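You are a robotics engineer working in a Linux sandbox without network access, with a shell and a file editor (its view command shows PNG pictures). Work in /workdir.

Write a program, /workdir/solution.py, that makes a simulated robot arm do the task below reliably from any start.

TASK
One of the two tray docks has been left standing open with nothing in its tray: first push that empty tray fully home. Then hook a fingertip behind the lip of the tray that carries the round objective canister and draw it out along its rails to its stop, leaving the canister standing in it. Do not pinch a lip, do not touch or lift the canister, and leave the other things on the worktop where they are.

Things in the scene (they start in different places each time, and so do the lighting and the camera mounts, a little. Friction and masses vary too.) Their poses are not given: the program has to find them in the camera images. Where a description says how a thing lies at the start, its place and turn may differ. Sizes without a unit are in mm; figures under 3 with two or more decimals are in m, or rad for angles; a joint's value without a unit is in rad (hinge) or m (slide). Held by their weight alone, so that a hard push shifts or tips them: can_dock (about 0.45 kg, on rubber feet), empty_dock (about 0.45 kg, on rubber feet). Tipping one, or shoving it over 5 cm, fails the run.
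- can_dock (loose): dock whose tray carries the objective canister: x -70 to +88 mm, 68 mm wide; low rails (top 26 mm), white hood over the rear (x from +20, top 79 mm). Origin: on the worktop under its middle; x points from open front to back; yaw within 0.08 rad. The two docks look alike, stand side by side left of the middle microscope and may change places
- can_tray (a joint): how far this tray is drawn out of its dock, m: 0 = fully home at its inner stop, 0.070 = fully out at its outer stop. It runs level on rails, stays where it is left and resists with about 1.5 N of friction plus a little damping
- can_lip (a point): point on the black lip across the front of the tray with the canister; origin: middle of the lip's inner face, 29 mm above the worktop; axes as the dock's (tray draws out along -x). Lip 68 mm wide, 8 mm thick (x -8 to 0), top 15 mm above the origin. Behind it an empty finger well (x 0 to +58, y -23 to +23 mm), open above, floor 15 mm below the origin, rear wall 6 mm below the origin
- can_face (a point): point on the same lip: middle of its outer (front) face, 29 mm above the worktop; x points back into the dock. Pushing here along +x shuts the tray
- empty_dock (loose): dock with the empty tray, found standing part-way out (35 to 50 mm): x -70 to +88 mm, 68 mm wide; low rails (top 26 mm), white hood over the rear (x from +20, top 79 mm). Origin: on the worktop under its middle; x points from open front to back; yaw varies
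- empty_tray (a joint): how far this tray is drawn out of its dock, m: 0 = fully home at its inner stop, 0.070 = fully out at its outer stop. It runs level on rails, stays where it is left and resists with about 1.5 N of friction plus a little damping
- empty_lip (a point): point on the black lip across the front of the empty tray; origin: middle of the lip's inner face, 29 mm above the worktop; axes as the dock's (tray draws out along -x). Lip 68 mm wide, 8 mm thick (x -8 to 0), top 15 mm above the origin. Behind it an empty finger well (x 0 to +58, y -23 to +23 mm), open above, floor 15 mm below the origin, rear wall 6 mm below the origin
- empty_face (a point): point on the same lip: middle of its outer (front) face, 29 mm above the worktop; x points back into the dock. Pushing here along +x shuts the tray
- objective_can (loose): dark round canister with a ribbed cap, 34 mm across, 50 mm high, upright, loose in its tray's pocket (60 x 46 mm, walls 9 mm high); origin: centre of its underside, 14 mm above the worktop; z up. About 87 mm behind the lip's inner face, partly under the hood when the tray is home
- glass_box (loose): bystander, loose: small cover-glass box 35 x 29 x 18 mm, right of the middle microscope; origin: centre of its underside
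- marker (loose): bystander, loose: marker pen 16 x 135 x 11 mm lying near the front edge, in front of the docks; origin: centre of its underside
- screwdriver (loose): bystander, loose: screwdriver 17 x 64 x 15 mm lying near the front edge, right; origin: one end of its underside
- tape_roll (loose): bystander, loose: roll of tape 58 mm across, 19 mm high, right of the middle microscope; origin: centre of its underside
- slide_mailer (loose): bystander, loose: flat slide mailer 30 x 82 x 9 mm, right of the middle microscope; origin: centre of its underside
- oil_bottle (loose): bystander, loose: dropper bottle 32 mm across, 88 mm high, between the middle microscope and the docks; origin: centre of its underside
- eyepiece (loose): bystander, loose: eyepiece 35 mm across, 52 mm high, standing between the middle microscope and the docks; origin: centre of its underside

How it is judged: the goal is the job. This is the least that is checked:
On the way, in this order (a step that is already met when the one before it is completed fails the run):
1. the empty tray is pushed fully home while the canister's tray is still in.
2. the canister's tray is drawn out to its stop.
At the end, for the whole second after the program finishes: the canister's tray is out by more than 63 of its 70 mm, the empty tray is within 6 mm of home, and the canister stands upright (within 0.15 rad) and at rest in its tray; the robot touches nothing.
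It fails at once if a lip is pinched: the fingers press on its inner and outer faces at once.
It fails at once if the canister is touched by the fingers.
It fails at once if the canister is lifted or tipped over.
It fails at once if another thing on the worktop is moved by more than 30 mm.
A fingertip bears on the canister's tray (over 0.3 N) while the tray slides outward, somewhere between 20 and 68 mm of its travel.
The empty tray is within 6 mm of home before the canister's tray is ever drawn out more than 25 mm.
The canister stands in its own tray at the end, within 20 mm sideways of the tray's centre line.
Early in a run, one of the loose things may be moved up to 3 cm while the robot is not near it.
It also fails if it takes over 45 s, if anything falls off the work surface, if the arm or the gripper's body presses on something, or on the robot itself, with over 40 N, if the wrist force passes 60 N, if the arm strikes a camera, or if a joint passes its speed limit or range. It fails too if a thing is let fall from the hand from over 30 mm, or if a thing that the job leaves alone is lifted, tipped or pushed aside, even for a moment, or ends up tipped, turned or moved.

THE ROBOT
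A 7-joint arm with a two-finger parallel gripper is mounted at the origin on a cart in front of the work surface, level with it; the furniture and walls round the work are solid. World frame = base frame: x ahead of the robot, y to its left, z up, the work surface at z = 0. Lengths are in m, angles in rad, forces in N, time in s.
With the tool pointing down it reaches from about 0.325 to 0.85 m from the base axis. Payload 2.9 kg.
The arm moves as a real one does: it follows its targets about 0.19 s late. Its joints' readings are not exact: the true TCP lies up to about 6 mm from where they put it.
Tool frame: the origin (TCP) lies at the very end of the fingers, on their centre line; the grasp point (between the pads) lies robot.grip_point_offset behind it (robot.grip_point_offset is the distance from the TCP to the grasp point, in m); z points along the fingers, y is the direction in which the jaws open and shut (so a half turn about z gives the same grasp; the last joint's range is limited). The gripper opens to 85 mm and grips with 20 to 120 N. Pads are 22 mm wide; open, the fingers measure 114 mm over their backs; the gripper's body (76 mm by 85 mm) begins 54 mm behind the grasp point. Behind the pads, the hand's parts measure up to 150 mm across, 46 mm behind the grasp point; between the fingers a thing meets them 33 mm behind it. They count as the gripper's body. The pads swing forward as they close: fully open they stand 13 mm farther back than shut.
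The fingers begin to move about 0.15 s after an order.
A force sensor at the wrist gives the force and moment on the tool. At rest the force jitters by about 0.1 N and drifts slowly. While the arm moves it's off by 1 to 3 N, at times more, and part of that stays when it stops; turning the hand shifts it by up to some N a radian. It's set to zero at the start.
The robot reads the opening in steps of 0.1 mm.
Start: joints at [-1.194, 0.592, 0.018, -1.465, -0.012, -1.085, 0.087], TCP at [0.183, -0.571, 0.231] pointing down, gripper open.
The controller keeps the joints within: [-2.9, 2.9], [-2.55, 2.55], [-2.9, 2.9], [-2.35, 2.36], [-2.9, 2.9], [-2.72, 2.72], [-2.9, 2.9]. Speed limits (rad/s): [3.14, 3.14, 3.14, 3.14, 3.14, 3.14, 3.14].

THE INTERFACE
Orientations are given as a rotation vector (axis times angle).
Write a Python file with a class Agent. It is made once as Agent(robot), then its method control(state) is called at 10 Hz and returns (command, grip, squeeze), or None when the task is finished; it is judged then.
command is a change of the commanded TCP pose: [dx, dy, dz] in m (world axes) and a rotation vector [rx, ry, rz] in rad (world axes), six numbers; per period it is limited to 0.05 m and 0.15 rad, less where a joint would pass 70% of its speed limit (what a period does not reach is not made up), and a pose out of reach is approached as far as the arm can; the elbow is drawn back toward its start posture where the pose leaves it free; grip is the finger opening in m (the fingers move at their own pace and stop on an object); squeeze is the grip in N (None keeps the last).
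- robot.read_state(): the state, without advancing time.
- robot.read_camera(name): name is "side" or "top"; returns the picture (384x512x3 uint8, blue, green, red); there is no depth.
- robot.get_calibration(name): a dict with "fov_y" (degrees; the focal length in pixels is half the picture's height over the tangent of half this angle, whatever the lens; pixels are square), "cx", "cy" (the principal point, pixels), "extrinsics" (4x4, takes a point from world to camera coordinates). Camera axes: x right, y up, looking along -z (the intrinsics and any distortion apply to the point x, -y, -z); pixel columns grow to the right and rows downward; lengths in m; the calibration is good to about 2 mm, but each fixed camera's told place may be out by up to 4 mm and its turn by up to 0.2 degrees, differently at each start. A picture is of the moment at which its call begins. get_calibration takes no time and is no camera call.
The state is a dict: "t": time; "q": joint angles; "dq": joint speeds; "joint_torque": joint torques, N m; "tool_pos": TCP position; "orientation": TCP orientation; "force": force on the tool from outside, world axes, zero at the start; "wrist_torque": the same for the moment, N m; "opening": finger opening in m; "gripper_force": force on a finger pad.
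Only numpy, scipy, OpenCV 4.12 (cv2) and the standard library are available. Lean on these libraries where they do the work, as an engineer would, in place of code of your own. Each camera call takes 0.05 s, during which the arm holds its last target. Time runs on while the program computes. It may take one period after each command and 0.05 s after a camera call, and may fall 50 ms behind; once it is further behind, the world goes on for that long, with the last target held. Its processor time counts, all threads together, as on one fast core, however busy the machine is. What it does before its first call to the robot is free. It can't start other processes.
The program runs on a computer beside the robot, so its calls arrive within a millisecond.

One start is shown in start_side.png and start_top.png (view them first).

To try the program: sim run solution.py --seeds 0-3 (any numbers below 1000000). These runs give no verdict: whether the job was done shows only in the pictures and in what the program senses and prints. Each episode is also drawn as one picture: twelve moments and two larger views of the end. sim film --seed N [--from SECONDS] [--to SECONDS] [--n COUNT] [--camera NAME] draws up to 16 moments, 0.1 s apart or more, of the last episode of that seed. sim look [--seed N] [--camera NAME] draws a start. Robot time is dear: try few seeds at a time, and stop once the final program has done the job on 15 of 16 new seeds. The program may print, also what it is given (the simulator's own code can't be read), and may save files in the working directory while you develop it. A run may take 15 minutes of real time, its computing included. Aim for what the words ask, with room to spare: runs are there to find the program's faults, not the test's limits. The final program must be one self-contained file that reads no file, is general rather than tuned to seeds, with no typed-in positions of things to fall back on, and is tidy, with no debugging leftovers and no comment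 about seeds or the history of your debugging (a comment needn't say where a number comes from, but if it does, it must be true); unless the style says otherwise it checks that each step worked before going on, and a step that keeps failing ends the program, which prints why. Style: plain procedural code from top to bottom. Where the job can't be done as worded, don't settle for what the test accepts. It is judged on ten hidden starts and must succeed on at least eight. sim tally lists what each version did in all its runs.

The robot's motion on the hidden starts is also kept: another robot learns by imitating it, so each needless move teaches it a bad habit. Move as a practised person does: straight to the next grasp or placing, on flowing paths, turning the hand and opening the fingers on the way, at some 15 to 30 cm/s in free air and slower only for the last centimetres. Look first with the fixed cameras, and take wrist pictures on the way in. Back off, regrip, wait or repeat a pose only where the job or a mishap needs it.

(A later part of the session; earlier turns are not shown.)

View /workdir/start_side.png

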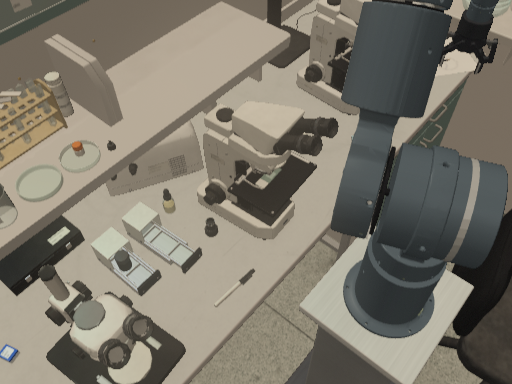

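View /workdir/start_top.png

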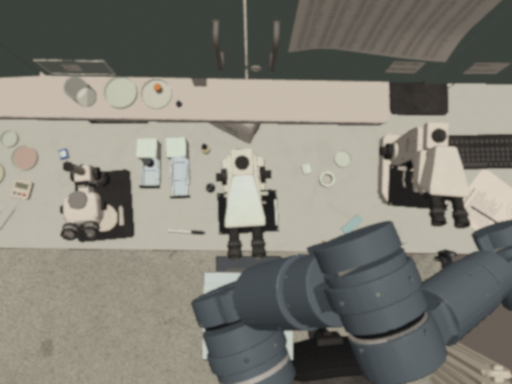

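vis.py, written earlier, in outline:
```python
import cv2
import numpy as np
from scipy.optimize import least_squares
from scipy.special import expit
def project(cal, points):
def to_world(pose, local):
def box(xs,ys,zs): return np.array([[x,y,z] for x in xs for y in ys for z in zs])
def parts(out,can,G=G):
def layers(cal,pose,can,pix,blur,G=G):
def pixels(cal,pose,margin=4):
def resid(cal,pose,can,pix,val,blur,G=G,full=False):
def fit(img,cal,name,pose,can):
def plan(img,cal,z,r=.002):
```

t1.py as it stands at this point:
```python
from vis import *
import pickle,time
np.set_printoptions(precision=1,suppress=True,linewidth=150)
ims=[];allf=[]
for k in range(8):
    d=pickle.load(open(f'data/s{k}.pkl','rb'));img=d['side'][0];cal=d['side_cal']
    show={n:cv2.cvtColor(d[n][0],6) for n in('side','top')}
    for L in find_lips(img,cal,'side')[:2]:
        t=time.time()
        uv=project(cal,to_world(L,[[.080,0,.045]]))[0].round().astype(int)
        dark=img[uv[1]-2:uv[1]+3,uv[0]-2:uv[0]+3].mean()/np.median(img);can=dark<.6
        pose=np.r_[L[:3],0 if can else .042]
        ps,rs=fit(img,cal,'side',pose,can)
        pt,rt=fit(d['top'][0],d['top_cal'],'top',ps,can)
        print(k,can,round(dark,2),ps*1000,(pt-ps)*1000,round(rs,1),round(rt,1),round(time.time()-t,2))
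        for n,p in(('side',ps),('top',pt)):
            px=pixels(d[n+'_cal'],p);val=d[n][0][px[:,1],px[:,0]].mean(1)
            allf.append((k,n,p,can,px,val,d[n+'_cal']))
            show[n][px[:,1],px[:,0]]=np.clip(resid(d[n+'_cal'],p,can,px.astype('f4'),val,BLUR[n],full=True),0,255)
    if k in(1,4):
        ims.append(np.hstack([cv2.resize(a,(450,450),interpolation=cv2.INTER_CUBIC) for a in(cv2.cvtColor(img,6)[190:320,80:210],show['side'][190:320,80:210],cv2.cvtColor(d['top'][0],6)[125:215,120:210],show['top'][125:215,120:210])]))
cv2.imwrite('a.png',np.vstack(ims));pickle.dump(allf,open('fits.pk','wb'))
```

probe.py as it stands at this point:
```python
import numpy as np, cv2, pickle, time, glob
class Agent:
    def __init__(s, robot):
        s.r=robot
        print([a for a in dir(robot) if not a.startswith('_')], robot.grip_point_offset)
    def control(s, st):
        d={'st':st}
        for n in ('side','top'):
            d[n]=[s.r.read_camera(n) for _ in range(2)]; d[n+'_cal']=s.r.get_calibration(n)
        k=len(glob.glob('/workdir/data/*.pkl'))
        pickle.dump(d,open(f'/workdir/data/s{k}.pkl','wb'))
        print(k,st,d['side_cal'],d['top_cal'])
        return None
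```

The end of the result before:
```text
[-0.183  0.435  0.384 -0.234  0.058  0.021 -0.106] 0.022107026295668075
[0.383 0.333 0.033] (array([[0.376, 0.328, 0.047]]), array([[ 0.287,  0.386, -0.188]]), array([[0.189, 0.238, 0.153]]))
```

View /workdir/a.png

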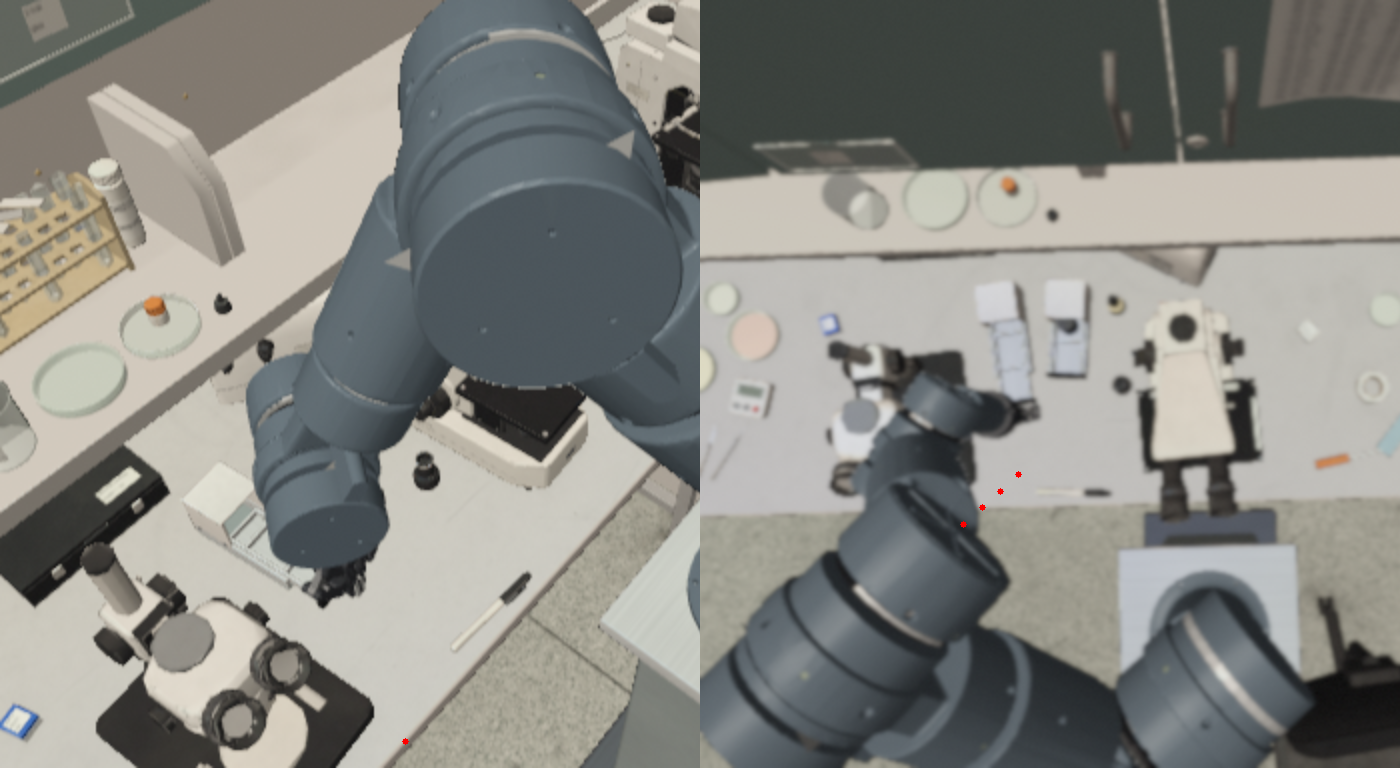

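```bash
cd /workdir; python - <<'E'
import pickle,numpy as np
from scipy.optimize import least_squares
from vis import project
log,im,cal=pickle.load(open('data/run.pk','rb'))
q=.74
f=lambda x:np.array([.378,.33,x[1]])+x[0]*np.array([-np.sin(q),np.cos(q),0])
r=least_squares(lambda x:project(cal['side'],f(x))-[163.5,266.5],[.1,.3]);print(r.x,f(r.x),r.fun)
print(project(cal['side'],f(r.x)+.05*np.array([np.cos(q),np.sin(q),0]))*2)
E
```

```text
[0.06940151 0.28753213] [0.3312034  0.38125083 0.28753213] [0. 0.]
[273.75089935 535.32077474]
```

```bash
cd /workdir; cat > solution.py <<'E'
"""Push the empty tray home, then hook the canister's tray and draw it out.

The docks are found by fitting a box model to the fixed cameras' pictures. Both
trays are moved with the tips of the shut fingers; the wrist moment tells when
the lip is met and when the tray reaches its stop.

A dock's pose is [x, y, yaw, out]: the middle of its lip's inner face, the
direction from its front to its back, and how far its tray is drawn out. Local
coordinates start on the worktop under that point, x pointing into the dock.
"""
from collections import deque
from itertools import product
from types import SimpleNamespace

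import cv2
import numpy as np
from scipy.interpolate import BSpline
from scipy.optimize import least_squares
from scipy.spatial.transform import Rotation
from scipy.special import expit

cv2.setNumThreads(1)

# Dock and fingers (m)
HALF_WIDTH = 0.034
LIP_THICKNESS = 0.008
TRAVEL = 0.070
PAD_HALF_WIDTH = 0.011
PUSH_CONTACT = -LIP_THICKNESS - PAD_HALF_WIDTH  # TCP's local x on the outer face
PULL_CONTACT = PAD_HALF_WIDTH                   # TCP's local x on the inner face

# Vision
SEARCH_X = (0.28, 0.62)                         # worktop left of the middle microscope
SEARCH_Y = (0.12, 0.46)
EDGE_BLUR = {"side": 0.3, "top": 0.55}          # pixels
END_TOLERANCE = 0.0035                          # how near its stop a tray must be seen

# Motion
PERIOD = 0.1
FREE_SPEED, HOP_SPEED = 0.30, 0.18
MEET_SPEED, SLIDE_SPEED, CREEP_SPEED = 0.035, 0.06, 0.015
ACCELERATION = 0.5
OVER_MICROSCOPE = [[0.20, -0.42, 0.40], [0.36, -0.18, 0.475], [0.385, 0.14, 0.475]]
HOP_HEIGHT, VIEW_HEIGHT = 0.095, 0.20
STROKE_HEIGHT, STROKE_DROP = 0.031, 0.006
SQUEEZE = 20.0

# Touch
SENSOR_LEVER = 0.20                             # wrist sensor to fingertips (m)
TOUCH_FORCE, STOP_RISE, BLOCKED_FORCE = 0.7, 0.5, 10.0
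ATTEMPTS = 3


class StepFailed(Exception):
    """A step that cannot be completed; the message says why."""


# ------------------------------------------------------------------ vision

def to_world(pose, local):
    return Rotation.from_rotvec([0, 0, pose[2]]).apply(local) + [pose[0], pose[1], 0]


def project(view, points):
    """Pixel coordinates of world points."""
    p = points @ view.extrinsics[:3, :3].T + view.extrinsics[:3, 3]
    return view.centre + view.focal * p[..., :2] / p[..., 2:] * [-1, 1]


def sample(view, points):
    """Brightness of the picture at a 2-D array of world points."""
    return cv2.remap(view.grey, project(view, points).astype(np.float32), None, cv2.INTER_LINEAR)


def search_grid(z, step):
    x, y = np.meshgrid(np.arange(*SEARCH_X, step), np.arange(*SEARCH_Y, step), indexing="ij")
    return np.dstack([x, y, np.full_like(x, z)])


def take_view(robot, name):
    """A grey picture scaled so that the worktop is about 1, and where the arm hides it."""
    cal = robot.get_calibration(name)
    grey = cv2.cvtColor(robot.read_camera(name), cv2.COLOR_BGR2GRAY).astype(np.float32)
    view = SimpleNamespace(name=name, grey=grey, extrinsics=np.asarray(cal["extrinsics"]),
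                           centre=np.array([cal["cx"], cal["cy"]]),
                           focal=len(grey) / 2 / np.tan(np.radians(cal["fov_y"]) / 2))
    view.grey /= np.percentile(sample(view, search_grid(0.0, 0.01)), 75)
    # The arm is dark and, unlike a lip or the canister, broad.
    disc = cv2.getStructuringElement(cv2.MORPH_ELLIPSE, (19, 19))
    dark = cv2.medianBlur((view.grey < 0.62).astype(np.uint8), 5)
    view.hidden = cv2.dilate(cv2.morphologyEx(dark, cv2.MORPH_OPEN, disc), np.ones((11, 11))) > 0
    return view


def find_lips(side_view):
    """[x, y, yaw] of the two best dark bars of a lip's size on a light ground."""
    step = 0.002
    grid = search_grid(0.028, step)
    plan = sample(side_view, grid)
    u, v = np.mgrid[-24:25, -24:25] * step
    yaws = np.linspace(-0.3, 0.3, 7)
    scores = []
    for yaw in yaws:
        along = abs(u * np.cos(yaw) + v * np.sin(yaw))
        across = abs(v * np.cos(yaw) - u * np.sin(yaw))
        bar = (along < 0.011) & (across < HALF_WIDTH)
        rim = (along < 0.023) & (across < HALF_WIDTH + 0.012) & ~bar
        scores.append(cv2.filter2D(plan, -1, rim / rim.sum() - bar / bar.sum()))
    best, best_yaw = np.max(scores, axis=0), yaws[np.argmax(scores, axis=0)]
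    lips = []
    for _ in range(2):
        cell = np.unravel_index(best.argmax(), best.shape)
        if best[cell] > 0.3:
            lips.append([grid[cell][0] + LIP_THICKNESS / 2, grid[cell][1], best_yaw[cell]])
        best[np.linalg.norm(grid - grid[cell], axis=2) < 0.06] = 0
    return lips


def dock_outlines(view, pose, loaded):
    """Convex outlines in the picture of a dock's parts, the nearest first."""
    width = (-HALF_WIDTH, HALF_WIDTH)
    rails = (pose[3] + 0.002, pose[3] + 0.159)
    hood = (pose[3] + 0.092, pose[3] + 0.159)
    boxes = [((-LIP_THICKNESS, 0), width, (0.014, 0.044)),  # lip
             (hood, width, (0.079,)),                       # roof of the hood
             (hood[:1], width, (0.026, 0.079)),             # mouth of the hood
             (hood, width, (0.026, 0.079)),                 # sides of the hood
             ((0.058,), (-0.023, 0.023), (0.014, 0.023)),   # rear wall of the well
             ((0, hood[0]), (-0.026, 0.026), (0.023,)),     # tray
             (rails, width, (0.026,)),                      # top of the rails
             (rails, width, (0.002, 0.026))]                # sides of the rails
    parts = [list(product(*box)) for box in boxes]
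    if loaded:
        parts.insert(2, [(0.087 + 0.0175 * np.cos(a), 0.0175 * np.sin(a), z)
                         for a in np.arange(8) * np.pi / 4 for z in (0.014, 0.064)])
    corners = project(view, to_world(pose, np.concatenate(parts))).astype(np.float32)
    ends = np.cumsum([len(part) for part in parts[:-1]])
    return [cv2.convexHull(part)[:, 0] for part in np.split(corners, ends)]


def coverage(view, pose, loaded, pixels):
    """Each part's share of each pixel; the last row is the background's."""
    free = np.ones(pixels.shape[1], np.float32)
    shares = []
    for outline in dock_outlines(view, pose, loaded):
        edges = np.diff(outline, axis=0, append=outline[:1])
        normals = edges[:, ::-1] * np.float32([-1, 1]) / (np.hypot(*edges.T)[:, None] + 1e-6)
        depth = (normals @ pixels - (normals * outline).sum(axis=1)[:, None]).min(axis=0)
        left = np.minimum(free, expit(-depth / EDGE_BLUR[view.name]))
        shares.append(free - left)
        free = left
    return np.array(shares + [free], float)


def fit_dock(view, guess, loaded):
    """The pose near guess that best explains the picture, and the misfit left.

    The misfit is infinite where too little of the lip or the hood can be seen.
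    """
    region = np.zeros(view.grey.shape, np.uint8)
    for outline in dock_outlines(view, guess, loaded):
        cv2.fillConvexPoly(region, outline.round().astype(np.int32), 1)
    rows, cols = np.nonzero(cv2.dilate(region, np.ones((9, 9))))
    pixels, seen = np.float32([cols, rows]), ~view.hidden[rows, cols]
    lip_and_roof = coverage(view, guess, loaded, pixels)[:2]
    if np.any(lip_and_roof @ seen <= 0.5 * lip_and_roof.sum(axis=1)):
        return guess, np.inf
    pixels, values = pixels[:, seen], view.grey[rows, cols][seen]

    def pose_of(x):
        """Solver units: 1 mm or 0.01 rad, centred on 100 for even difference steps."""
        return guess + (x - 100) * [0.001, 0.001, 0.01, 0.001]

    def residual(x):
        shares = coverage(view, pose_of(x), loaded, pixels)
        shades = np.linalg.solve(shares @ shares.T + 1e-3 * np.eye(len(shares)), shares @ values)
        return shades @ shares - values

    result = least_squares(residual, np.full(4, 100.0), diff_step=2e-3, xtol=5e-4,
                           loss="soft_l1", f_scale=0.05, max_nfev=15)
    return pose_of(result.x), np.abs(result.fun).mean()


def survey(robot):
    """Find both docks with both cameras; returns (empty dock, canister's dock)."""
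    side, top = take_view(robot, "side"), take_view(robot, "top")
    lips = find_lips(side)
    if len(lips) < 2:
        raise StepFailed("could not find both lips")
    pocket = list(product((0.080, 0.087, 0.094), (-0.006, 0.006), (0.025, 0.040)))
    shades = [sample(side, to_world(lip, pocket)[None]).mean() for lip in lips]
    if min(shades) > 0.8 * max(shades):
        raise StepFailed("could not tell which tray carries the canister")
    docks = []
    for index, loaded in ((np.argmax(shades), False), (np.argmin(shades), True)):
        guess = np.r_[lips[index], 0.0 if loaded else 0.0425]
        from_side, side_misfit = fit_dock(side, guess, loaded)
        from_top, top_misfit = fit_dock(top, from_side, loaded)
        if np.isinf(side_misfit + top_misfit) or np.hypot(*(from_top - from_side)[:2]) > 0.025:
            raise StepFailed("the two cameras do not agree on a dock")
        # Averaging evens out calibration errors; the sharper side camera measures the tray.
        pose = np.r_[(from_side[:3] + from_top[:3]) / 2, from_side[3]]
        docks.append(SimpleNamespace(pose=pose, loaded=loaded,
                                     bias={"side": from_side - pose, "top": from_top - pose},
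                                     misfit={"side": side_misfit, "top": top_misfit}))
    return docks


def guesses(view, expected):
    """Starting poses for a fit: as expected, then with the dock or its tray elsewhere."""
    yield expected
    lips = find_lips(view) if view.name == "side" else []
    lip = next((lip for lip in lips if np.hypot(*(lip[:2] - expected[:2])) < 0.045), expected[:3])
    for out in (expected[3], 0.02, 0.05):
        yield np.r_[lip, out]


def relocate(view, dock):
    """Update a dock's pose from one picture; False if it was not seen clearly."""
    for guess in guesses(view, dock.pose + dock.bias[view.name]):
        pose, misfit = fit_dock(view, guess, dock.loaded)
        if np.isinf(misfit):
            break
        if misfit < 1.3 * dock.misfit[view.name] + 0.005:
            dock.pose = pose - dock.bias[view.name]
            return True
    return False


def look_past_hand(hand, dock):
    """Relocate a dock; the top camera sees past the hand's right, the side one elsewhere."""
    on_right = dock.pose[1] < hand.target[1] - 0.05
    names = ("top", "side") if on_right else ("side", "top")
    return any(relocate(take_view(hand.robot, name), dock) for name in names)


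# ------------------------------------------------------------------ motion

def start_hand(robot):
    """What is kept about the hand; its target is [x, y, z, yaw], pointing down."""
    state = robot.read_state()
    rotation = Rotation.from_rotvec(state["orientation"])
    heading = rotation.apply([1, 0, 0])
    return SimpleNamespace(robot=robot, rotation=rotation, speed=0.0,
                           target=np.r_[state["tool_pos"], np.arctan2(heading[1], heading[0])],
                           states=deque([state], maxlen=5))


def step_to(hand, target):
    """Command one period's move, fingers shut, and read the state after it."""
    rotation = Rotation.from_euler("xz", [np.pi, target[3]])
    move = target[:3] - hand.target[:3]
    turn = (rotation * hand.rotation.inv()).as_rotvec()
    hand.target, hand.rotation = np.array(target), rotation
    hand.speed = np.linalg.norm(move) / PERIOD
    yield np.r_[move, turn], 0.0, SQUEEZE
    hand.states.append(hand.robot.read_state())


def plan_route(hand, corners, yaw, top_speed, end_speed):
    """One target per period along a curve that rounds the corners and ends on the last."""
    points = np.vstack([hand.target[:3], corners])
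    knots = np.r_[0, 0, np.linspace(0, 1, len(points) - 1), 1, 1]
    curve = BSpline(knots, points, 2)
    u = np.linspace(0, 1, 300)
    path, tangent = curve(u), curve(u, 1)
    s = np.r_[0, np.cumsum(np.linalg.norm(np.diff(path, axis=0), axis=1))]
    bend = np.linalg.norm(np.cross(tangent, curve(u, 2)), axis=1)
    radius = np.linalg.norm(tangent, axis=1) ** 3 / (bend + 1e-12)
    limit = np.clip(ACCELERATION * radius, CREEP_SPEED ** 2, top_speed ** 2)
    limit[[0, -1]] = max(hand.speed, CREEP_SPEED) ** 2, end_speed ** 2
    speed = np.sqrt((limit + 2 * ACCELERATION * abs(s[:, None] - s)).min(axis=1))
    times = np.r_[0, np.cumsum(2 * np.diff(s) / (speed[1:] + speed[:-1]))]
    ticks = np.linspace(0, times[-1], int(np.ceil(times[-1] / PERIOD)) + 1)[1:]
    yaws = hand.target[3] + (yaw - hand.target[3]) * ease(s / (0.9 * s[-1]))
    return np.column_stack([np.interp(ticks, times, column) for column in (*path.T, yaws)])


def ease(fraction):
    return (1 - np.cos(np.pi * np.clip(fraction, 0, 1))) / 2


def follow(hand, route):
    """Move along a route through free air."""
    for target in route:
        yield from step_to(hand, target)
        if np.linalg.norm(hand.states[-1]["force"] - hand.states[0]["force"]) > BLOCKED_FORCE:
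            yield from step_to(hand, np.r_[hand.states[-1]["tool_pos"] + [0, 0, 0.02], target[3]])
            raise StepFailed("the hand met something on its way")


def push_approach(pose):
    """Corners that bring the fingertips down before a lip and turn them toward it."""
    return to_world(pose, [[PUSH_CONTACT - 0.035, 0, HOP_HEIGHT],
                           [PUSH_CONTACT - 0.032, 0, STROKE_HEIGHT],
                           [PUSH_CONTACT - 0.014, 0, STROKE_HEIGHT]])


def pull_approach(pose, offset):
    """Corners that lower the fingertips into a well and turn them toward its lip."""
    return to_world(pose, [[PULL_CONTACT + offset + 0.021, 0, HOP_HEIGHT],
                           [PULL_CONTACT + offset + 0.021, 0, STROKE_HEIGHT],
                           [PULL_CONTACT + offset + 0.012, 0, STROKE_HEIGHT]])


def lift_off(hand, back, height):
    """Corners that ease the fingertips back along the hand's x axis and raise them."""
    return to_world(hand.target[[0, 1, 3]], [[back, 0, hand.target[2]], [back, 0, height]])


def swing_to_docks(hand, empty, loaded):
    """Arc over the microscope to the empty tray, looking again as the hand comes down."""
    approach = push_approach(empty.pose)
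    above = np.r_[approach[0, :2], 0.33]
    route = plan_route(hand, [*OVER_MICROSCOPE, above, *approach], empty.pose[2],
                       FREE_SPEED, MEET_SPEED)
    for height, docks in ((0.38, (empty, loaded)), (0.22, (empty,))):
        count = np.flatnonzero(route[:, 2] > height)[-1] + 1
        yield from follow(hand, route[:count])
        route = route[count:]
        view = take_view(hand.robot, "side")
        for dock in docks:
            relocate(view, dock)
            shift = np.r_[push_approach(empty.pose)[-1], empty.pose[2]] - route[-1]
            route += ease(np.arange(1, len(route) + 1) / 7)[:, None] * shift
            yield from follow(hand, route[:1])
            route = route[1:]
    yield from follow(hand, route)


def slide_tray(hand, dock, sign, contact):
    """Slide a tray to its inner (sign 1) or outer (sign -1) stop.

    The fingertips sink as they go, so that their friction presses the dock on
    its feet instead of lifting it and letting it skid. contact is the local x at
    which they should meet the lip. Returns how far from there they met it, or None.
    """
    origin = to_world(dock.pose, [contact, 0, 0])
    ahead = sign * np.array([np.cos(dock.pose[2]), np.sin(dock.pose[2]), 0])
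    across = np.cross([0, 0, 1], ahead)
    length = dock.pose[3] if sign > 0 else TRAVEL - dock.pose[3]
    idle = np.median([state["wrist_torque"] for state in hand.states], axis=0)
    slope = min(STROKE_DROP / (length + 0.015), 0.15)
    reached = (hand.states[-1]["tool_pos"] - origin) @ ahead
    met, running, speed = None, [], MEET_SPEED
    while True:
        target = hand.target + np.r_[ahead + [0, 0, -slope], 0] * speed * PERIOD
        target[2] = max(target[2], STROKE_HEIGHT - STROKE_DROP - 0.001)
        yield from step_to(hand, target)
        state = hand.states[-1]
        before, reached = reached, (state["tool_pos"] - origin) @ ahead
        force = (state["wrist_torque"] - idle) @ across / SENSOR_LEVER
        if met is None and force > TOUCH_FORCE:
            met = (before + reached) / 2
        if met is None:
            if reached > 0.02:
                return None
            continue
        remaining = met + length - reached
        at_stop = remaining < 0.008 and running and force > np.median(running[-5:]) + STOP_RISE
        if at_stop or remaining < -0.008 or force > BLOCKED_FORCE:
            break
        running.append(force)
        to_command = met + length - (hand.target[:3] - origin) @ ahead
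        speed = np.clip(3 * to_command, CREEP_SPEED, min(SLIDE_SPEED, speed + 0.015))
    # Take back the lead of the target over the arm, which would shove the dock.
    lead = (hand.target[:3] - origin) @ ahead - reached
    yield from step_to(hand, hand.target - np.r_[ahead, 0] * (lead + 0.001))
    hand.speed = 0.0
    dock.pose = np.r_[dock.pose[:2] + ahead[:2] * (reached - met), dock.pose[2],
                      0.0 if sign > 0 else TRAVEL]
    return sign * met


def rise_and_look(hand, dock, back):
    """Raise the hand out of the cameras' way and measure a dock."""
    corners = lift_off(hand, back, VIEW_HEIGHT)
    corners = np.insert(corners, 1, np.r_[corners[0, :2], HOP_HEIGHT], axis=0)
    yield from follow(hand, plan_route(hand, corners, hand.target[3], FREE_SPEED, CREEP_SPEED))
    if not look_past_hand(hand, dock):
        raise StepFailed("could not see a dock to check its tray")


# ------------------------------------------------------------------ the job

def do_job(robot):
    hand = start_hand(robot)
    empty, loaded = survey(robot)
    yield from swing_to_docks(hand, empty, loaded)

    # Push the empty tray home. It is checked from the other dock, where the hand no longer hides it.
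    offset = 0.0  # the arm's x less the cameras' x, as felt at the first lip
    for attempt in range(ATTEMPTS):
        if attempt:
            corners = [*lift_off(hand, 0.003, HOP_HEIGHT), *push_approach(empty.pose)]
            yield from follow(hand, plan_route(hand, corners, empty.pose[2], HOP_SPEED, MEET_SPEED))
        error = yield from slide_tray(hand, empty, 1, PUSH_CONTACT + offset)
        if error is not None:
            offset = np.clip(offset + error, -0.01, 0.01)
        look_past_hand(hand, loaded)
        corners = [*lift_off(hand, -0.012, HOP_HEIGHT), *pull_approach(loaded.pose, offset)]
        yield from follow(hand, plan_route(hand, corners, loaded.pose[2], HOP_SPEED, MEET_SPEED))
        if not look_past_hand(hand, empty):
            yield from rise_and_look(hand, empty, 0.003)
        if empty.pose[3] < END_TOLERANCE:
            break
    else:
        raise StepFailed(f"the empty tray is still {1000 * empty.pose[3]:.0f} mm out")

    # Draw the canister's tray out, let go of the lip and check it from above.
    for _ in range(ATTEMPTS):
        if hand.target[2] > HOP_HEIGHT:
            corners = pull_approach(loaded.pose, offset)
            yield from follow(hand, plan_route(hand, corners, loaded.pose[2], HOP_SPEED, MEET_SPEED))
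        yield from slide_tray(hand, loaded, -1, PULL_CONTACT + offset)
        yield from rise_and_look(hand, loaded, 0.012)
        if loaded.pose[3] > TRAVEL - END_TOLERANCE:
            break
    else:
        raise StepFailed(f"the canister's tray is only {1000 * loaded.pose[3]:.0f} mm out")
    print(f"done: empty tray {1000 * empty.pose[3]:.1f} mm out, "
          f"canister's tray {1000 * loaded.pose[3]:.1f} mm out")


class Agent:
    def __init__(self, robot):
        self.job = do_job(robot)

    def control(self, state):
        try:
            return next(self.job, None)
        except StepFailed as failure:
            print(f"stopped: {failure}")
            return None
E
cat > mkdbg.py <<'E'
s=open('solution.py').read()
s+='''

import pickle,time
np.set_printoptions(precision=1,suppress=True,linewidth=170)
LOG=[];VIEWS=[];RB=[];FIRST={}
_fit=fit_dock;_tv=take_view;_sl=slide_tray;_sv=survey
def now(): return RB[0].read_state()['t']
def fit_dock(v,g,l):
    t=time.process_time();p,m=_fit(v,g,l)
    f=FIRST.setdefault((v.name,l),p)
    c=lambda p:to_world(p,[p[3]+.072,0,0])[:2]
    print(' %.1f'%v.t,v.name,'can' if l else 'emp',p*1000,'misfit %.3f'%m,'dock moved',(c(p)-c(f))*1000,'cpu %.2f'%(time.process_time()-t));return p,m
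def take_view(r,n):
    t=now();v=_tv(r,n);v.t=t;VIEWS.append(v);return v
def slide_tray(h,d,s,c):
    i=len(LOG);L=d.pose[3];p=d.pose.copy();r=yield from _sl(h,d,s,c)
    a=np.array([-np.sin(p[2]),np.cos(p[2]),0])*s
    print(' slide',s,'t %.1f-%.1f'%(LOG[i]['t'],now()),'err',r and round(r*1000,1),'trav %.1f'%(np.hypot(*(d.pose-p)[:2])*1000),'F',np.array([x['wrist_torque']@a/.2 for x in LOG[i:]]),'Fz %.1f'%np.median([x['force'][2] for x in LOG[i+6:]]))
    return r
_A=Agent
class Agent(_A):
    def __init__(s,r): RB.append(r);_A.__init__(s,r)
    def control(s,st):
        LOG.append(st);c=_A.control(s,st);st['cmd']=c
        if c is None:
            tag='%d'%(FIRST['side',False][0]*1e5) if FIRST else 'x'
            pickle.dump((LOG,[vars(v) for v in VIEWS]),open('/workdir/data/r%s.pk'%tag,'wb'));print(' tag',tag)
        return c
'''
open('dbg.py','w').write(s)
E
python mkdbg.py
cat > off.py <<'E'
import pickle,numpy as np,time,solution as S
np.set_printoptions(precision=1,suppress=True,linewidth=170)
class Rb:
    def __init__(s,im,cal,st=None): s.im=im;s.cal=cal;s.st=st
    def read_camera(s,n): return s.im[n]
    def get_calibration(s,n): return s.cal[n]
    def read_state(s): return s.st
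if __name__=='__main__':
  for k in range(8):
    d=pickle.load(open(f'data/s{k}.pkl','rb'));r=Rb({n:d[n][0] for n in('side','top')},{n:d[n+'_cal'] for n in('side','top')},d['st'])
    t=time.time();D=S.survey(r);print(k,[(x.pose*1000,[round(float(m),3) for m in x.misfit.values()]) for x in D],round(time.time()-t,2))
    # wrong-guess test
    v=S.take_view(r,'side');p=D[0].pose.copy()
    for dl in([.03,0,0,0],[-.02,.02,.1,0],[0,-.03,0,0],[0,0,0,-.04],[.01,.005,0,0],[0,0,0,-.02]):
      for x in D:
        p=x.pose.copy();x.pose=p+dl if not(x.loaded and dl[3]) else p-dl
        ok=S.relocate(v,x)
        if not ok or abs((x.pose-p)*[1,1,.1,1]).max()>.0015:print('   bad',x.loaded,dl,ok,(x.pose-p)*1000)
        x.pose=p
  h=S.start_hand(r);a=S.push_approach(D[0].pose)
  R=S.plan_route(h,[*S.OVER_MICROSCOPE,np.r_[a[0,:2],.33],*a],D[0].pose[2],.3,.035)
  print(np.c_[R*1000,np.r_[0,np.linalg.norm(np.diff(R[:,:3],axis=0),axis=1)*1e4]])
E
OMP_NUM_THREADS=1 python off.py
```

```text
0 [(array([425.7, 349.9,  34.1,  43.4]), [0.036, 0.021]), (array([459.2, 253.9, -77.2,  -0.7]), [0.046, 0.023])] 0.25
1 [(array([423.7, 337.9, 124.6,  46.4]), [0.035, 0.02]), (array([469.6, 247.4, -63. ,   0.6]), [0.037, 0.021])] 0.19
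2 [(array([373.4, 223.3,  21.3,  45.6]), [0.05, 0.018]), (array([378.7, 330.8,  11.7,   0.3]), [0.052, 0.019])] 0.17
   bad True [0, 0, 0, -0.04] True [ -0.1   0.8 -17.8  27.1]
3 [(array([ 372.1,  249.9, -123.6,   41.6]), [0.043, 0.016]), (array([430.3, 336.1,  66.5,   0. ]), [0.04, 0.023])] 0.22
4 [(array([406.4, 246.4, -48.3,  48.5]), [0.033, 0.018]), (array([477.2, 365.2, -71.6,  -0.8]), [0.041, 0.024])] 0.18
   bad True [0, -0.03, 0, 0] True [ 0.1  1.  17.2 -0.1]
5 [(array([ 422.6,  262.1, -123. ,   42.9]), [0.046, 0.021]), (array([430.4, 350.6, -37.8,  -0.5]), [0.048, 0.021])] 0.18
6 [(array([398.7, 353.2,  -1.7,  47.2]), [0.039, 0.02]), (array([395.9, 251.7, -45.2,  -0.3]), [0.047, 0.018])] 0.18
7 [(array([455.5, 346.3,   6.5,  39.4]), [0.052, 0.025]), (array([474.5, 249.2, -18.2,   0.7]), [0.056, 0.021])] 0.19
   bad True [0, -0.03, 0, 0] True [  0.   -1.2 -27.4   0.1]
   bad False [0, 0, 0, -0.04] True [-0.  -0.1  3.3 -7.5]
[[  184.5  -567.3   235.  -1260.      0. ]
 [  185.1  -562.1   240.8 -1259.7    77.5]
 [  186.3  -553.    250.7 -1258.6   135.5]
 [  188.1  -540.1   264.5 -1255.7   189.3]
 [  190.8  -523.7   281.5 -1250.    238.2]
 [  194.8  -503.6   301.4 -1240.    285.7]
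 [  199.7  -482.1   321.6 -1226.1   299. ]
 [  205.6  -460.1   341.  -1208.6   299. ]
 [  212.6  -437.6   359.4 -1187.7   299. ]
 [  220.8  -414.7   376.8 -1163.4   299. ]
 [  230.3  -391.3   392.8 -1136.    299. ]
 [  241.2  -367.6   407.3 -1105.5   299. ]
 [  253.6  -343.5   420.1 -1072.3   299. ]
 [  267.6  -319.4   430.7 -1036.4   299. ]
 [  283.2  -295.2   439.   -998.    299. ]
 [  298.3  -270.4   446.   -957.5   299. ]
 [  312.2  -244.7   452.3  -915.1   299. ]
 [  324.7  -218.1   457.9  -870.9   299. ]
 [  335.8  -190.7   462.6  -825.3   299. ]
 [  345.5  -162.7   466.6  -778.5   299. ]
 [  353.7  -134.1   469.7  -730.8   299. ]
 [  360.5  -105.1   472.2  -682.5   299. ]
 [  365.9   -75.8   473.8  -633.9   299. ]
 [  370.    -46.1   474.7  -585.2   299. ]
 [  372.8   -16.4   475.   -536.8   299. ]
 [  375.1    13.4   474.2  -488.9   299. ]
 [  377.4    43.2   472.   -441.8   299. ]
 [  379.8    72.7   468.2  -395.8   299. ]
 [  382.1   102.    462.7  -351.2   299. ]
 [  384.3   130.9   455.4  -308.2   299. ]
 [  386.6   159.3   446.1  -267.1   299. ]
 [  388.8   186.8   434.7  -228.1   299. ]
 [  390.9   213.4   421.2  -191.5   299. ]
 [  392.9   238.7   405.4  -157.4   299. ]
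 [  394.8   262.6   387.5  -126.2   298.9]
 [  396.6   284.5   367.2   -97.8   298.9]
 [  398.1   303.8   344.5   -72.7   298.9]
 [  399.4   319.9   319.3   -50.7   298.8]
 [  400.4   332.3   292.2   -32.2   298.8]
 [  401.1   340.7   263.5   -17.2   298.8]
 [  401.4   345.1   233.9    -5.8   298.8]
 [  401.5   346.    204.1     1.9   298.9]
 [  401.5   346.    174.2     5.9   299.1]
 [  401.7   346.    144.2     6.5   299.1]
 [  401.9   346.    114.4     6.5   298.9]
 [  402.3   346.     87.3     6.5   270.2]
 [  402.9   346.     65.3     6.5   220.6]
 [  404.9   346.     48.4     6.5   170.6]
 [  409.8   346.     37.3     6.5   120.6]
 [  416.6   346.1    32.      6.5    86.7]
 [  422.5   346.1    31.      6.5    59.4]]
```

```bash
cd /workdir; python - <<'E'
s=open('solution.py').read()
a=s.index("def fit_dock(");b=s.index("def survey(")
s=s[:a]+'''def pixels_around(view, poses):
    """Columns and rows of the pixels on and just around a dock in any of these poses."""
    region = np.zeros(view.grey.shape, np.uint8)
    for pose in poses:
        for outline in dock_outlines(view, pose, False):
            cv2.fillConvexPoly(region, outline.round().astype(np.int32), 1)
    return cv2.findNonZero(cv2.dilate(region, np.ones((9, 9))))[:, 0].T


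def mismatch(view, pose, loaded, pixels):
    """Model less picture at the pixels not hidden, each part given its best even shade."""
    cols, rows = pixels[:, ~view.hidden[pixels[1], pixels[0]]]
    values = view.grey[rows, cols]
    shares = coverage(view, pose, loaded, np.float32([cols, rows]))
    shades = np.linalg.solve(shares @ shares.T + 1e-3 * np.eye(len(shares)), shares @ values)
    return shades @ shares - values


def fit_dock(view, lip, loaded):
    """The dock pose that best explains the picture, starting from a lip's [x, y, yaw].

    Also returns the misfit left, infinite if too little of the lip or hood can be seen.
    """
    for _ in range(3):
        starts = [np.r_[lip[:3], out] for out in np.linspace(0, TRAVEL, 11)]
        pixels = pixels_around(view, starts[::5])
        start = min(starts, key=lambda pose: abs(mismatch(view, pose, loaded, pixels)).sum())
        pixels = pixels_around(view, [start])
        lip_and_roof = coverage(view, start, loaded, np.float32(pixels))[:2]
        if np.any(lip_and_roof @ view.hidden[pixels[1], pixels[0]] >= 0.5 * lip_and_roof.sum(axis=1)):
            return start, np.inf
        # The unknowns are centred on 100 because the solver's difference step is relative.
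        result = least_squares(lambda x: mismatch(view, start + (x - 100) * POSE_UNITS, loaded, pixels),
                               np.full(4, 100.0), diff_step=2e-3, xtol=5e-4,
                               loss="soft_l1", f_scale=0.05, max_nfev=15)
        lip = start + (result.x - 100) * POSE_UNITS
        if abs(result.x - 100).max() < 5:
            break
    return lip, abs(result.fun).mean()


'''+s[b:]
s=s.replace('''        guess = np.r_[lips[index], 0.0 if loaded else 0.0425]
        from_side, side_misfit = fit_dock(side, guess, loaded)''','''        from_side, side_misfit = fit_dock(side, lips[index], loaded)''')
a=s.index("def guesses(");b=s.index("def look_past_hand(")
s=s[:a]+'''def lip_guesses(view, expected):
    """Where to start a fit: the expected place, then any lip found near it."""
    yield expected
    if view.name == "side":
        yield from (lip for lip in find_lips(view) if np.hypot(*(lip[:2] - expected[:2])) < 0.045)


def relocate(view, dock):
    """Update a dock's pose from one picture; False if it was not seen clearly."""
    for lip in lip_guesses(view, dock.pose + dock.bias[view.name]):
        pose, misfit = fit_dock(view, lip, dock.loaded)
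        if misfit < 1.3 * dock.misfit[view.name] + 0.005:
            dock.pose = pose - dock.bias[view.name]
            return True
    return False


'''+s[b:]
s=s.replace('''END_TOLERANCE =''','''POSE_UNITS = np.array([0.001, 0.001, 0.01, 0.001])
END_TOLERANCE =''')
s=s.replace('''HOP_HEIGHT, VIEW''','''GAP_Y = (0.23, 0.33)                            # the raised hand clears both microscopes here
HOP_HEIGHT, VIEW''')
s=s.replace('''def push_approach(pose):''','''def in_gap(point, z):
    """The nearest point at height z that is well between the microscopes."""
    return np.array([point[0], np.clip(point[1], *GAP_Y), z])


def push_approach(pose):''')
s=s.replace('''    return to_world(pose, [[PUSH_CONTACT - 0.035, 0, HOP_HEIGHT],
                           [PUSH_CONTACT - 0.032, 0, STROKE_HEIGHT],
                           [PUSH_CONTACT - 0.014, 0, STROKE_HEIGHT]])''','''    low = to_world(pose, [[PUSH_CONTACT - gap, 0, STROKE_HEIGHT] for gap in (0.032, 0.014)])
    return [in_gap(low[0], HOP_HEIGHT), *low]''')
s=s.replace('''def lift_off(hand, back, height):''','''def lift_off(hand, back):''').replace("[back, 0, height]","[back, 0, HOP_HEIGHT]").replace("lift_off(hand, 0.003, HOP_HEIGHT)","lift_off(hand, 0.003)").replace("lift_off(hand, -0.012, HOP_HEIGHT)","lift_off(hand, -0.012)")
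s=s.replace('''    corners = lift_off(hand, back, VIEW_HEIGHT)
    corners = np.insert(corners, 1, np.r_[corners[0, :2], HOP_HEIGHT], axis=0)
''','''    low, high = lift_off(hand, back)
    corners = [low, in_gap(high, HOP_HEIGHT), in_gap(high, VIEW_HEIGHT)]
''')
s=s.replace('''    above = np.r_[approach[0, :2], 0.33]
    route = plan_route(hand, [*OVER_MICROSCOPE, above, *approach], empty.pose[2],
                       FREE_SPEED, MEET_SPEED)
''','''    corners = [*OVER_MICROSCOPE, in_gap(approach[0], 0.33), *approach]
    route = plan_route(hand, corners, empty.pose[2], FREE_SPEED, MEET_SPEED)
''')
s=s.replace('''            shift = np.r_[push_approach(empty.pose)[-1], empty.pose[2]] - route[-1]
            route += ease(np.arange(1, len(route) + 1) / 7)[:, None] * shift
''','''            approach = push_approach(empty.pose)
            if np.linalg.norm(approach[-1] - route[-1, :3]) > 0.003:
                route = plan_route(hand, [route[1, :3], *approach], empty.pose[2], FREE_SPEED, MEET_SPEED)
''')
s=s.replace('''    yaws = hand.target[3] + (yaw - hand.target[3]) * ease(s / (0.9 * s[-1]))
''','''    turned = np.sin(np.pi / 2 * np.minimum(s / (0.9 * s[-1]), 1)) ** 2
    yaws = hand.target[3] + (yaw - hand.target[3]) * turned
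''').replace('''def ease(fraction):
    return (1 - np.cos(np.pi * np.clip(fraction, 0, 1))) / 2


''','')
open('solution.py','w').write(s)
E
sed -i 's/^  h=S.start_hand.*/  exit()/' off.py; OMP_NUM_THREADS=1 python off.py
cat > off2.py <<'E'
from off import *
log,im,cal=pickle.load(open('data/run.pk','rb'))
R=lambda i:Rb({'side':im[i][1],'top':im[i][2]},cal)
e,c=S.survey(R(0));print(e.misfit,c.misfit)
for i in range(7,len(im)):
  t=im[i][0];o=[]
  for n in('side','top'):
    v=S.take_view(R(i),n)
    for p,can in((np.array([.4237,.338,.125]) if t<12 else np.array([.482,.344,.125]),False),(np.array([.4696,.2474,-.063]) if t<20 else np.array([.4,.252,-.063]),True)):
        t0=time.time();q,m=S.fit_dock(v,p,can);o.append(f'{q*1000} {m:.3f} {time.time()-t0:.2f}' if m<9 else '-'*30)
  print('%.1f'%t,*o,sep=' | ')
E
OMP_NUM_THREADS=1 python off2.py
```

```text
0 [(array([425.7, 349.9,  34.1,  43.4]), [0.036, 0.022]), (array([459.2, 253.9, -77.2,  -0.7]), [0.046, 0.023])] 0.41
1 [(array([423.7, 337.8, 125. ,  46.4]), [0.034, 0.02]), (array([469.6, 247.4, -63.1,   0.6]), [0.038, 0.02])] 0.45
2 [(array([373.4, 223.4,  20.9,  45.6]), [0.05, 0.018]), (array([378.7, 330.8,  11.7,   0.3]), [0.052, 0.019])] 0.23
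3 [(array([ 372.1,  249.9, -123.7,   41.6]), [0.045, 0.016]), (array([430.3, 336.1,  66.4,   0. ]), [0.04, 0.022])] 0.34
4 [(array([406.4, 246.1, -46.8,  48.5]), [0.033, 0.018]), (array([477.2, 365.2, -71.6,  -0.8]), [0.041, 0.024])] 0.26
5 [(array([ 422.6,  262.1, -123. ,   42.9]), [0.046, 0.023]), (array([430.4, 350.5, -37.8,  -0.5]), [0.048, 0.021])] 0.21
6 [(array([398.7, 352.9,  -0.6,  47.2]), [0.039, 0.02]), (array([395.8, 251.7, -45.2,  -0.3]), [0.047, 0.016])] 0.36
7 [(array([455.5, 346.3,   6.6,  39.4]), [0.048, 0.02]), (array([474.5, 249.2, -18.2,   0.7]), [0.056, 0.021])] 0.24
{'side': np.float64(0.03416787242929943), 'top': np.float64(0.019908781021454797)} {'side': np.float64(0.03759957974777625), 'top': np.float64(0.020292507350787733)}
4.9 | [423.4 340.6 127.   46.4] 0.034 0.07 | [469.3 250.8 -62.8   0.6] 0.038 0.07 | ------------------------------ | ------------------------------
5.6 | [423.4 340.6 127.   46.4] 0.033 0.06 | [469.3 250.8 -62.7   0.6] 0.038 0.06 | ------------------------------ | [469.9 244.  -63.5  -1.2] 0.021 0.05
6.3 | [423.4 340.6 127.2  46.4] 0.032 0.07 | ------------------------------ | [423.8 336.2 116.8  43.8] 0.026 0.04 | [469.9 244.  -63.3  -1.2] 0.021 0.06
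7.0 | [423.5 340.2 129.8  46.6] 0.033 0.06 | ------------------------------ | ------------------------------ | [469.9 244.  -63.3  -1.2] 0.021 0.04
7.7 | ------------------------------ | ------------------------------ | ------------------------------ | [469.9 244.  -63.4  -1.2] 0.021 0.05
8.1 | ------------------------------ | ------------------------------ | ------------------------------ | [469.9 244.  -63.4  -1.2] 0.021 0.06
12.4 | ------------------------------ | ------------------------------ | ------------------------------ | [469.9 244.  -63.4  -1.2] 0.021 0.05
12.9 | ------------------------------ | ------------------------------ | ------------------------------ | [469.9 244.  -63.6  -1.2] 0.022 0.05
13.5 | ------------------------------ | ------------------------------ | ------------------------------ | [469.9 244.  -63.2  -1.2] 0.021 0.05
14.1 | [482.1 346.  144.1  74.4] 0.107 0.16 | ------------------------------ | ------------------------------ | [470.4 246.4 -79.9  -1.5] 0.040 0.05
14.7 | [482.1 346.  144.3  70.4] 0.104 0.24 | ------------------------------ | ------------------------------ | [469.7 245.6 -75.5  -0.4] 0.025 0.04
15.2 | [482.1 346.  143.4  74.4] 0.094 0.09 | ------------------------------ | ------------------------------ | [469.8 245.  -68.7  -0.6] 0.026 0.04
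20.4 | [482.1 346.  143.3  74.4] 0.094 0.10 | ------------------------------ | ------------------------------ | ------------------------------
20.9 | [482.1 346.1 137.6  70.1] 0.104 0.13 | ------------------------------ | ------------------------------ | ------------------------------
21.5 | [482.1 346.  143.5  70.1] 0.104 0.18 | ------------------------------ | ------------------------------ | [398.4 251.5 -79.6  68.4] 0.034 0.04
21.7 | [482.1 346.  143.6  70.2] 0.104 0.26 | ------------------------------ | ------------------------------ | [398.5 253.  -87.   68.5] 0.032 0.04
```

```bash
cd /workdir; python - <<'E'
s=open('solution.py').read()
s=s.replace('''        pixels = pixels_around(view, starts[::5])
        start = min(starts, key=lambda pose: abs(mismatch(view, pose, loaded, pixels)).sum())
        pixels = pixels_around(view, [start])
''','''        start = min(starts, key=lambda pose: mean_misfit(view, pose, loaded))
        pixels = pixels_around(view, start)
''')
s=s.replace('''def pixels_around(view, poses):
    """Columns and rows of the pixels on and just around a dock in any of these poses."""''','''def pixels_around(view, pose):
    """Columns and rows of the pixels on and just around a dock."""''')
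s=s.replace('''    for pose in poses:
        for outline in dock_outlines(view, pose, False):
            cv2.fill''','''    for outline in dock_outlines(view, pose, False):
        cv2.fill''')
s=s.replace('''def fit_dock(''','''def mean_misfit(view, pose, loaded):
    """How badly a pose explains the picture; infinite if the lip or hood is mostly hidden."""
    pixels = pixels_around(view, pose)
    lip_and_roof = coverage(view, pose, loaded, np.float32(pixels))[:2]
    if np.any(lip_and_roof @ view.hidden[pixels[1], pixels[0]] >= 0.5 * lip_and_roof.sum(axis=1)):
        return np.inf
    return abs(mismatch(view, pose, loaded, pixels)).mean()


def fit_dock(''')
a=s.index("def fit_dock(");b=s.index("def survey(")
s=s[:a]+'''def fit_dock(view, lip, loaded):
    """The dock pose that best explains the picture, from a lip's [x, y, yaw], and its misfit."""
    pose = np.r_[lip[:3], 0.0]
    for _ in range(3):
        starts = [np.r_[pose[:3], out] for out in np.linspace(0, TRAVEL, 11)]
        misfits = [mean_misfit(view, start, loaded) for start in starts]
        if np.isinf(min(misfits)):
            break
        start = starts[np.argmin(misfits)]
        pixels = pixels_around(view, start)
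        # The unknowns are centred on 100 because the solver's difference step is relative.
        steps = least_squares(lambda x: mismatch(view, start + (x - 100) * POSE_UNITS, loaded, pixels),
                              np.full(4, 100.0), diff_step=2e-3, xtol=5e-4,
                              loss="soft_l1", f_scale=0.05, max_nfev=15).x - 100
        pose = start + steps * POSE_UNITS
        if abs(steps).max() < 5:
            break
    return pose, mean_misfit(view, pose, loaded)


'''+s[b:]
open('solution.py','w').write(s)
E
cat >> off2.py <<'E'
for k in range(8):
    d=pickle.load(open(f'data/s{k}.pkl','rb'));r=Rb({n:d[n][0] for n in('side','top')},{n:d[n+'_cal'] for n in('side','top')},d['st'])
    for x in S.survey(r):
      for n in('side','top'):
        v=S.take_view(r,n);p=x.pose+x.bias[n]
        print(k,n,int(p[3]*1000),[int(1000*S.mean_misfit(v,np.r_[p[:3],o],x.loaded)) for o in np.linspace(0,.07,11)])
E
OMP_NUM_THREADS=1 python off.py;OMP_NUM_THREADS=1 python off2.py
```

```text
0 [(array([425.7, 349.9,  34.1,  43.4]), [0.036, 0.022]), (array([459.2, 253.9, -77.2,  -0.7]), [0.046, 0.023])] 0.46
1 [(array([423.7, 337.8, 125. ,  46.4]), [0.034, 0.02]), (array([469.6, 247.4, -63.1,   0.6]), [0.037, 0.02])] 0.49
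2 [(array([373.4, 223.4,  20.9,  45.6]), [0.049, 0.018]), (array([378.7, 330.8,  11.7,   0.3]), [0.052, 0.019])] 0.3
3 [(array([ 372.1,  249.9, -123.7,   41.6]), [0.045, 0.016]), (array([430.3, 336.1,  66.4,   0. ]), [0.041, 0.022])] 0.43
4 [(array([406.4, 246.1, -46.8,  48.5]), [0.034, 0.018]), (array([477.2, 365.2, -71.6,  -0.8]), [0.045, 0.024])] 0.28
5 [(array([ 422.6,  262.1, -123. ,   42.9]), [0.044, 0.019]), (array([430.4, 350.5, -37.8,  -0.5]), [0.053, 0.022])] 0.42
6 [(array([398.7, 352.9,  -0.6,  47.2]), [0.039, 0.02]), (array([395.8, 251.7, -45.2,  -0.3]), [0.051, 0.016])] 0.41
7 [(array([455.5, 346.3,   6.6,  39.4]), [0.049, 0.02]), (array([474.5, 249.2, -18.2,   0.7]), [0.055, 0.021])] 0.3
{'side': np.float64(0.03415394496748079), 'top': np.float64(0.019934849809570304)} {'side': np.float64(0.037450422911774285), 'top': np.float64(0.020308021922983442)}
4.9 | [423.4 340.6 127.   46.4] 0.034 0.10 | [469.3 250.8 -62.8   0.6] 0.037 0.10 | ------------------------------ | ------------------------------
5.6 | [423.4 340.6 127.   46.4] 0.033 0.10 | [469.3 250.8 -62.7   0.6] 0.037 0.10 | ------------------------------ | [469.9 244.  -63.5  -1.2] 0.021 0.08
6.3 | [423.4 340.6 127.2  46.4] 0.032 0.10 | ------------------------------ | [423.8 336.2 116.8  43.8] 0.026 0.05 | [469.9 244.  -63.3  -1.2] 0.021 0.07
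7.0 | [423.5 340.2 129.8  46.6] 0.033 0.08 | ------------------------------ | ------------------------------ | [469.9 244.  -63.3  -1.2] 0.021 0.06
7.7 | ------------------------------ | ------------------------------ | ------------------------------ | [469.9 244.  -63.4  -1.2] 0.021 0.06
8.1 | ------------------------------ | ------------------------------ | ------------------------------ | [469.9 244.  -63.4  -1.2] 0.021 0.08
12.4 | ------------------------------ | ------------------------------ | ------------------------------ | [469.9 244.  -63.4  -1.2] 0.021 0.08
12.9 | ------------------------------ | ------------------------------ | ------------------------------ | [469.9 244.  -63.6  -1.2] 0.021 0.08
13.5 | ------------------------------ | ------------------------------ | ------------------------------ | [469.9 244.  -63.2  -1.2] 0.021 0.08
14.1 | [482.1 346.  143.1  16.2] 0.055 0.32 | ------------------------------ | ------------------------------ | [470.4 246.4 -79.9  -1.5] 0.040 0.06
14.7 | [482.1 346.  143.4  16.1] 0.053 0.26 | ------------------------------ | ------------------------------ | [469.7 245.6 -75.5  -0.4] 0.025 0.07
15.2 | [482.1 346.  143.4  16.1] 0.053 0.27 | ------------------------------ | ------------------------------ | [469.8 245.  -68.7  -0.6] 0.025 0.06
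20.4 | [482.1 346.  143.4  16.1] 0.053 0.21 | ------------------------------ | ------------------------------ | ------------------------------
20.9 | [482.1 346.  143.5  16.1] 0.053 0.25 | ------------------------------ | ------------------------------ | ------------------------------
21.5 | [482.1 346.  143.4  16.1] 0.053 0.25 | ------------------------------ | ------------------------------ | [398.4 251.5 -79.6  68.4] 0.034 0.05
21.7 | [482.1 346.  143.4  16.1] 0.053 0.26 | ------------------------------ | ------------------------------ | [398.5 253.  -87.   68.5] 0.032 0.08
0 side 43 [73, 73, 70, 68, 62, 52, 36, 46, 63, 79, 90]
0 top 42 [50, 50, 48, 43, 37, 28, 21, 27, 34, 41, 46]
0 side 0 [45, 56, 66, 71, 76, 82, 85, 86, 87, 90, 93]
0 top 0 [23, 35, 43, 49, 53, 55, 58, 66, 63, 61, 59]
1 side 46 [60, 61, 61, 60, 58, 52, 40, 36, 49, 61, 72]
1 top 43 [44, 44, 43, 41, 36, 29, 20, 24, 30, 35, 40]
1 side 0 [37, 42, 48, 54, 59, 63, 65, 66, 68, 69, 70]
1 top -1 [21, 32, 39, 44, 48, 56, 68, 68, 66, 66, 67]
2 side 45 [90, 92, 92, 90, 84, 73, 56, 54, 73, 85, 91]
2 top 43 [40, 40, 39, 36, 31, 24, 17, 22, 27, 32, 35]
2 side 0 [49, 61, 71, 75, 76, 79, 80, 79, 77, 74, 73]
2 top 0 [19, 33, 43, 50, 54, 57, 58, 57, 55, 53, 53]
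3 side 41 [83, 85, 84, 79, 72, 60, 45, 60, 75, 81, 84]
3 top 39 [44, 43, 40, 36, 28, 19, 16, 23, 29, 35, 40]
3 side 0 [40, 52, 62, 68, 70, 72, 73, 73, 74, 75, 81]
3 top 0 [22, 35, 43, 49, 53, 56, 58, 59, 58, 58, 63]
4 side 48 [75, 75, 72, 69, 65, 58, 46, 34, 45, 54, 63]
4 top 44 [32, 32, 31, 30, 28, 25, 19, 19, 23, 27, 29]
4 side 0 [43, 55, 68, 74, 82, 85, 89, 90, 95, 93, 92]
4 top 0 [24, 36, 43, 55, 69, 73, 75, 76, 75, 75, 74]
5 side 42 [98, 97, 91, 86, 77, 64, 44, 53, 70, 82, 92]
5 top 40 [44, 44, 43, 38, 28, 22, 19, 24, 28, 32, 36]
5 side 0 [50, 64, 74, 80, 81, 82, 83, 82, 80, 76, 77]
5 top -1 [23, 35, 42, 48, 52, 54, 55, 56, 55, 54, 62]
6 side 47 [82, 80, 78, 76, 71, 64, 49, 40, 54, 66, 74]
6 top 44 [42, 42, 42, 40, 36, 30, 22, 22, 29, 35, 39]
6 side 0 [50, 63, 73, 79, 82, 84, 85, 86, 83, 81, 80]
6 top -1 [17, 28, 35, 39, 43, 45, 45, 45, 44, 43, 42]
7 side 39 [90, 87, 80, 72, 64, 54, 51, 68, 85, 96, 102]
7 top 35 [40, 39, 35, 31, 24, 19, 26, 41, 52, 54, 55]
7 side 0 [55, 63, 73, 82, 91, 99, 104, 109, 114, 116, 118]
7 top -1 [21, 30, 34, 35, 41, 52, 53, 53, 53, 53, 54]
```

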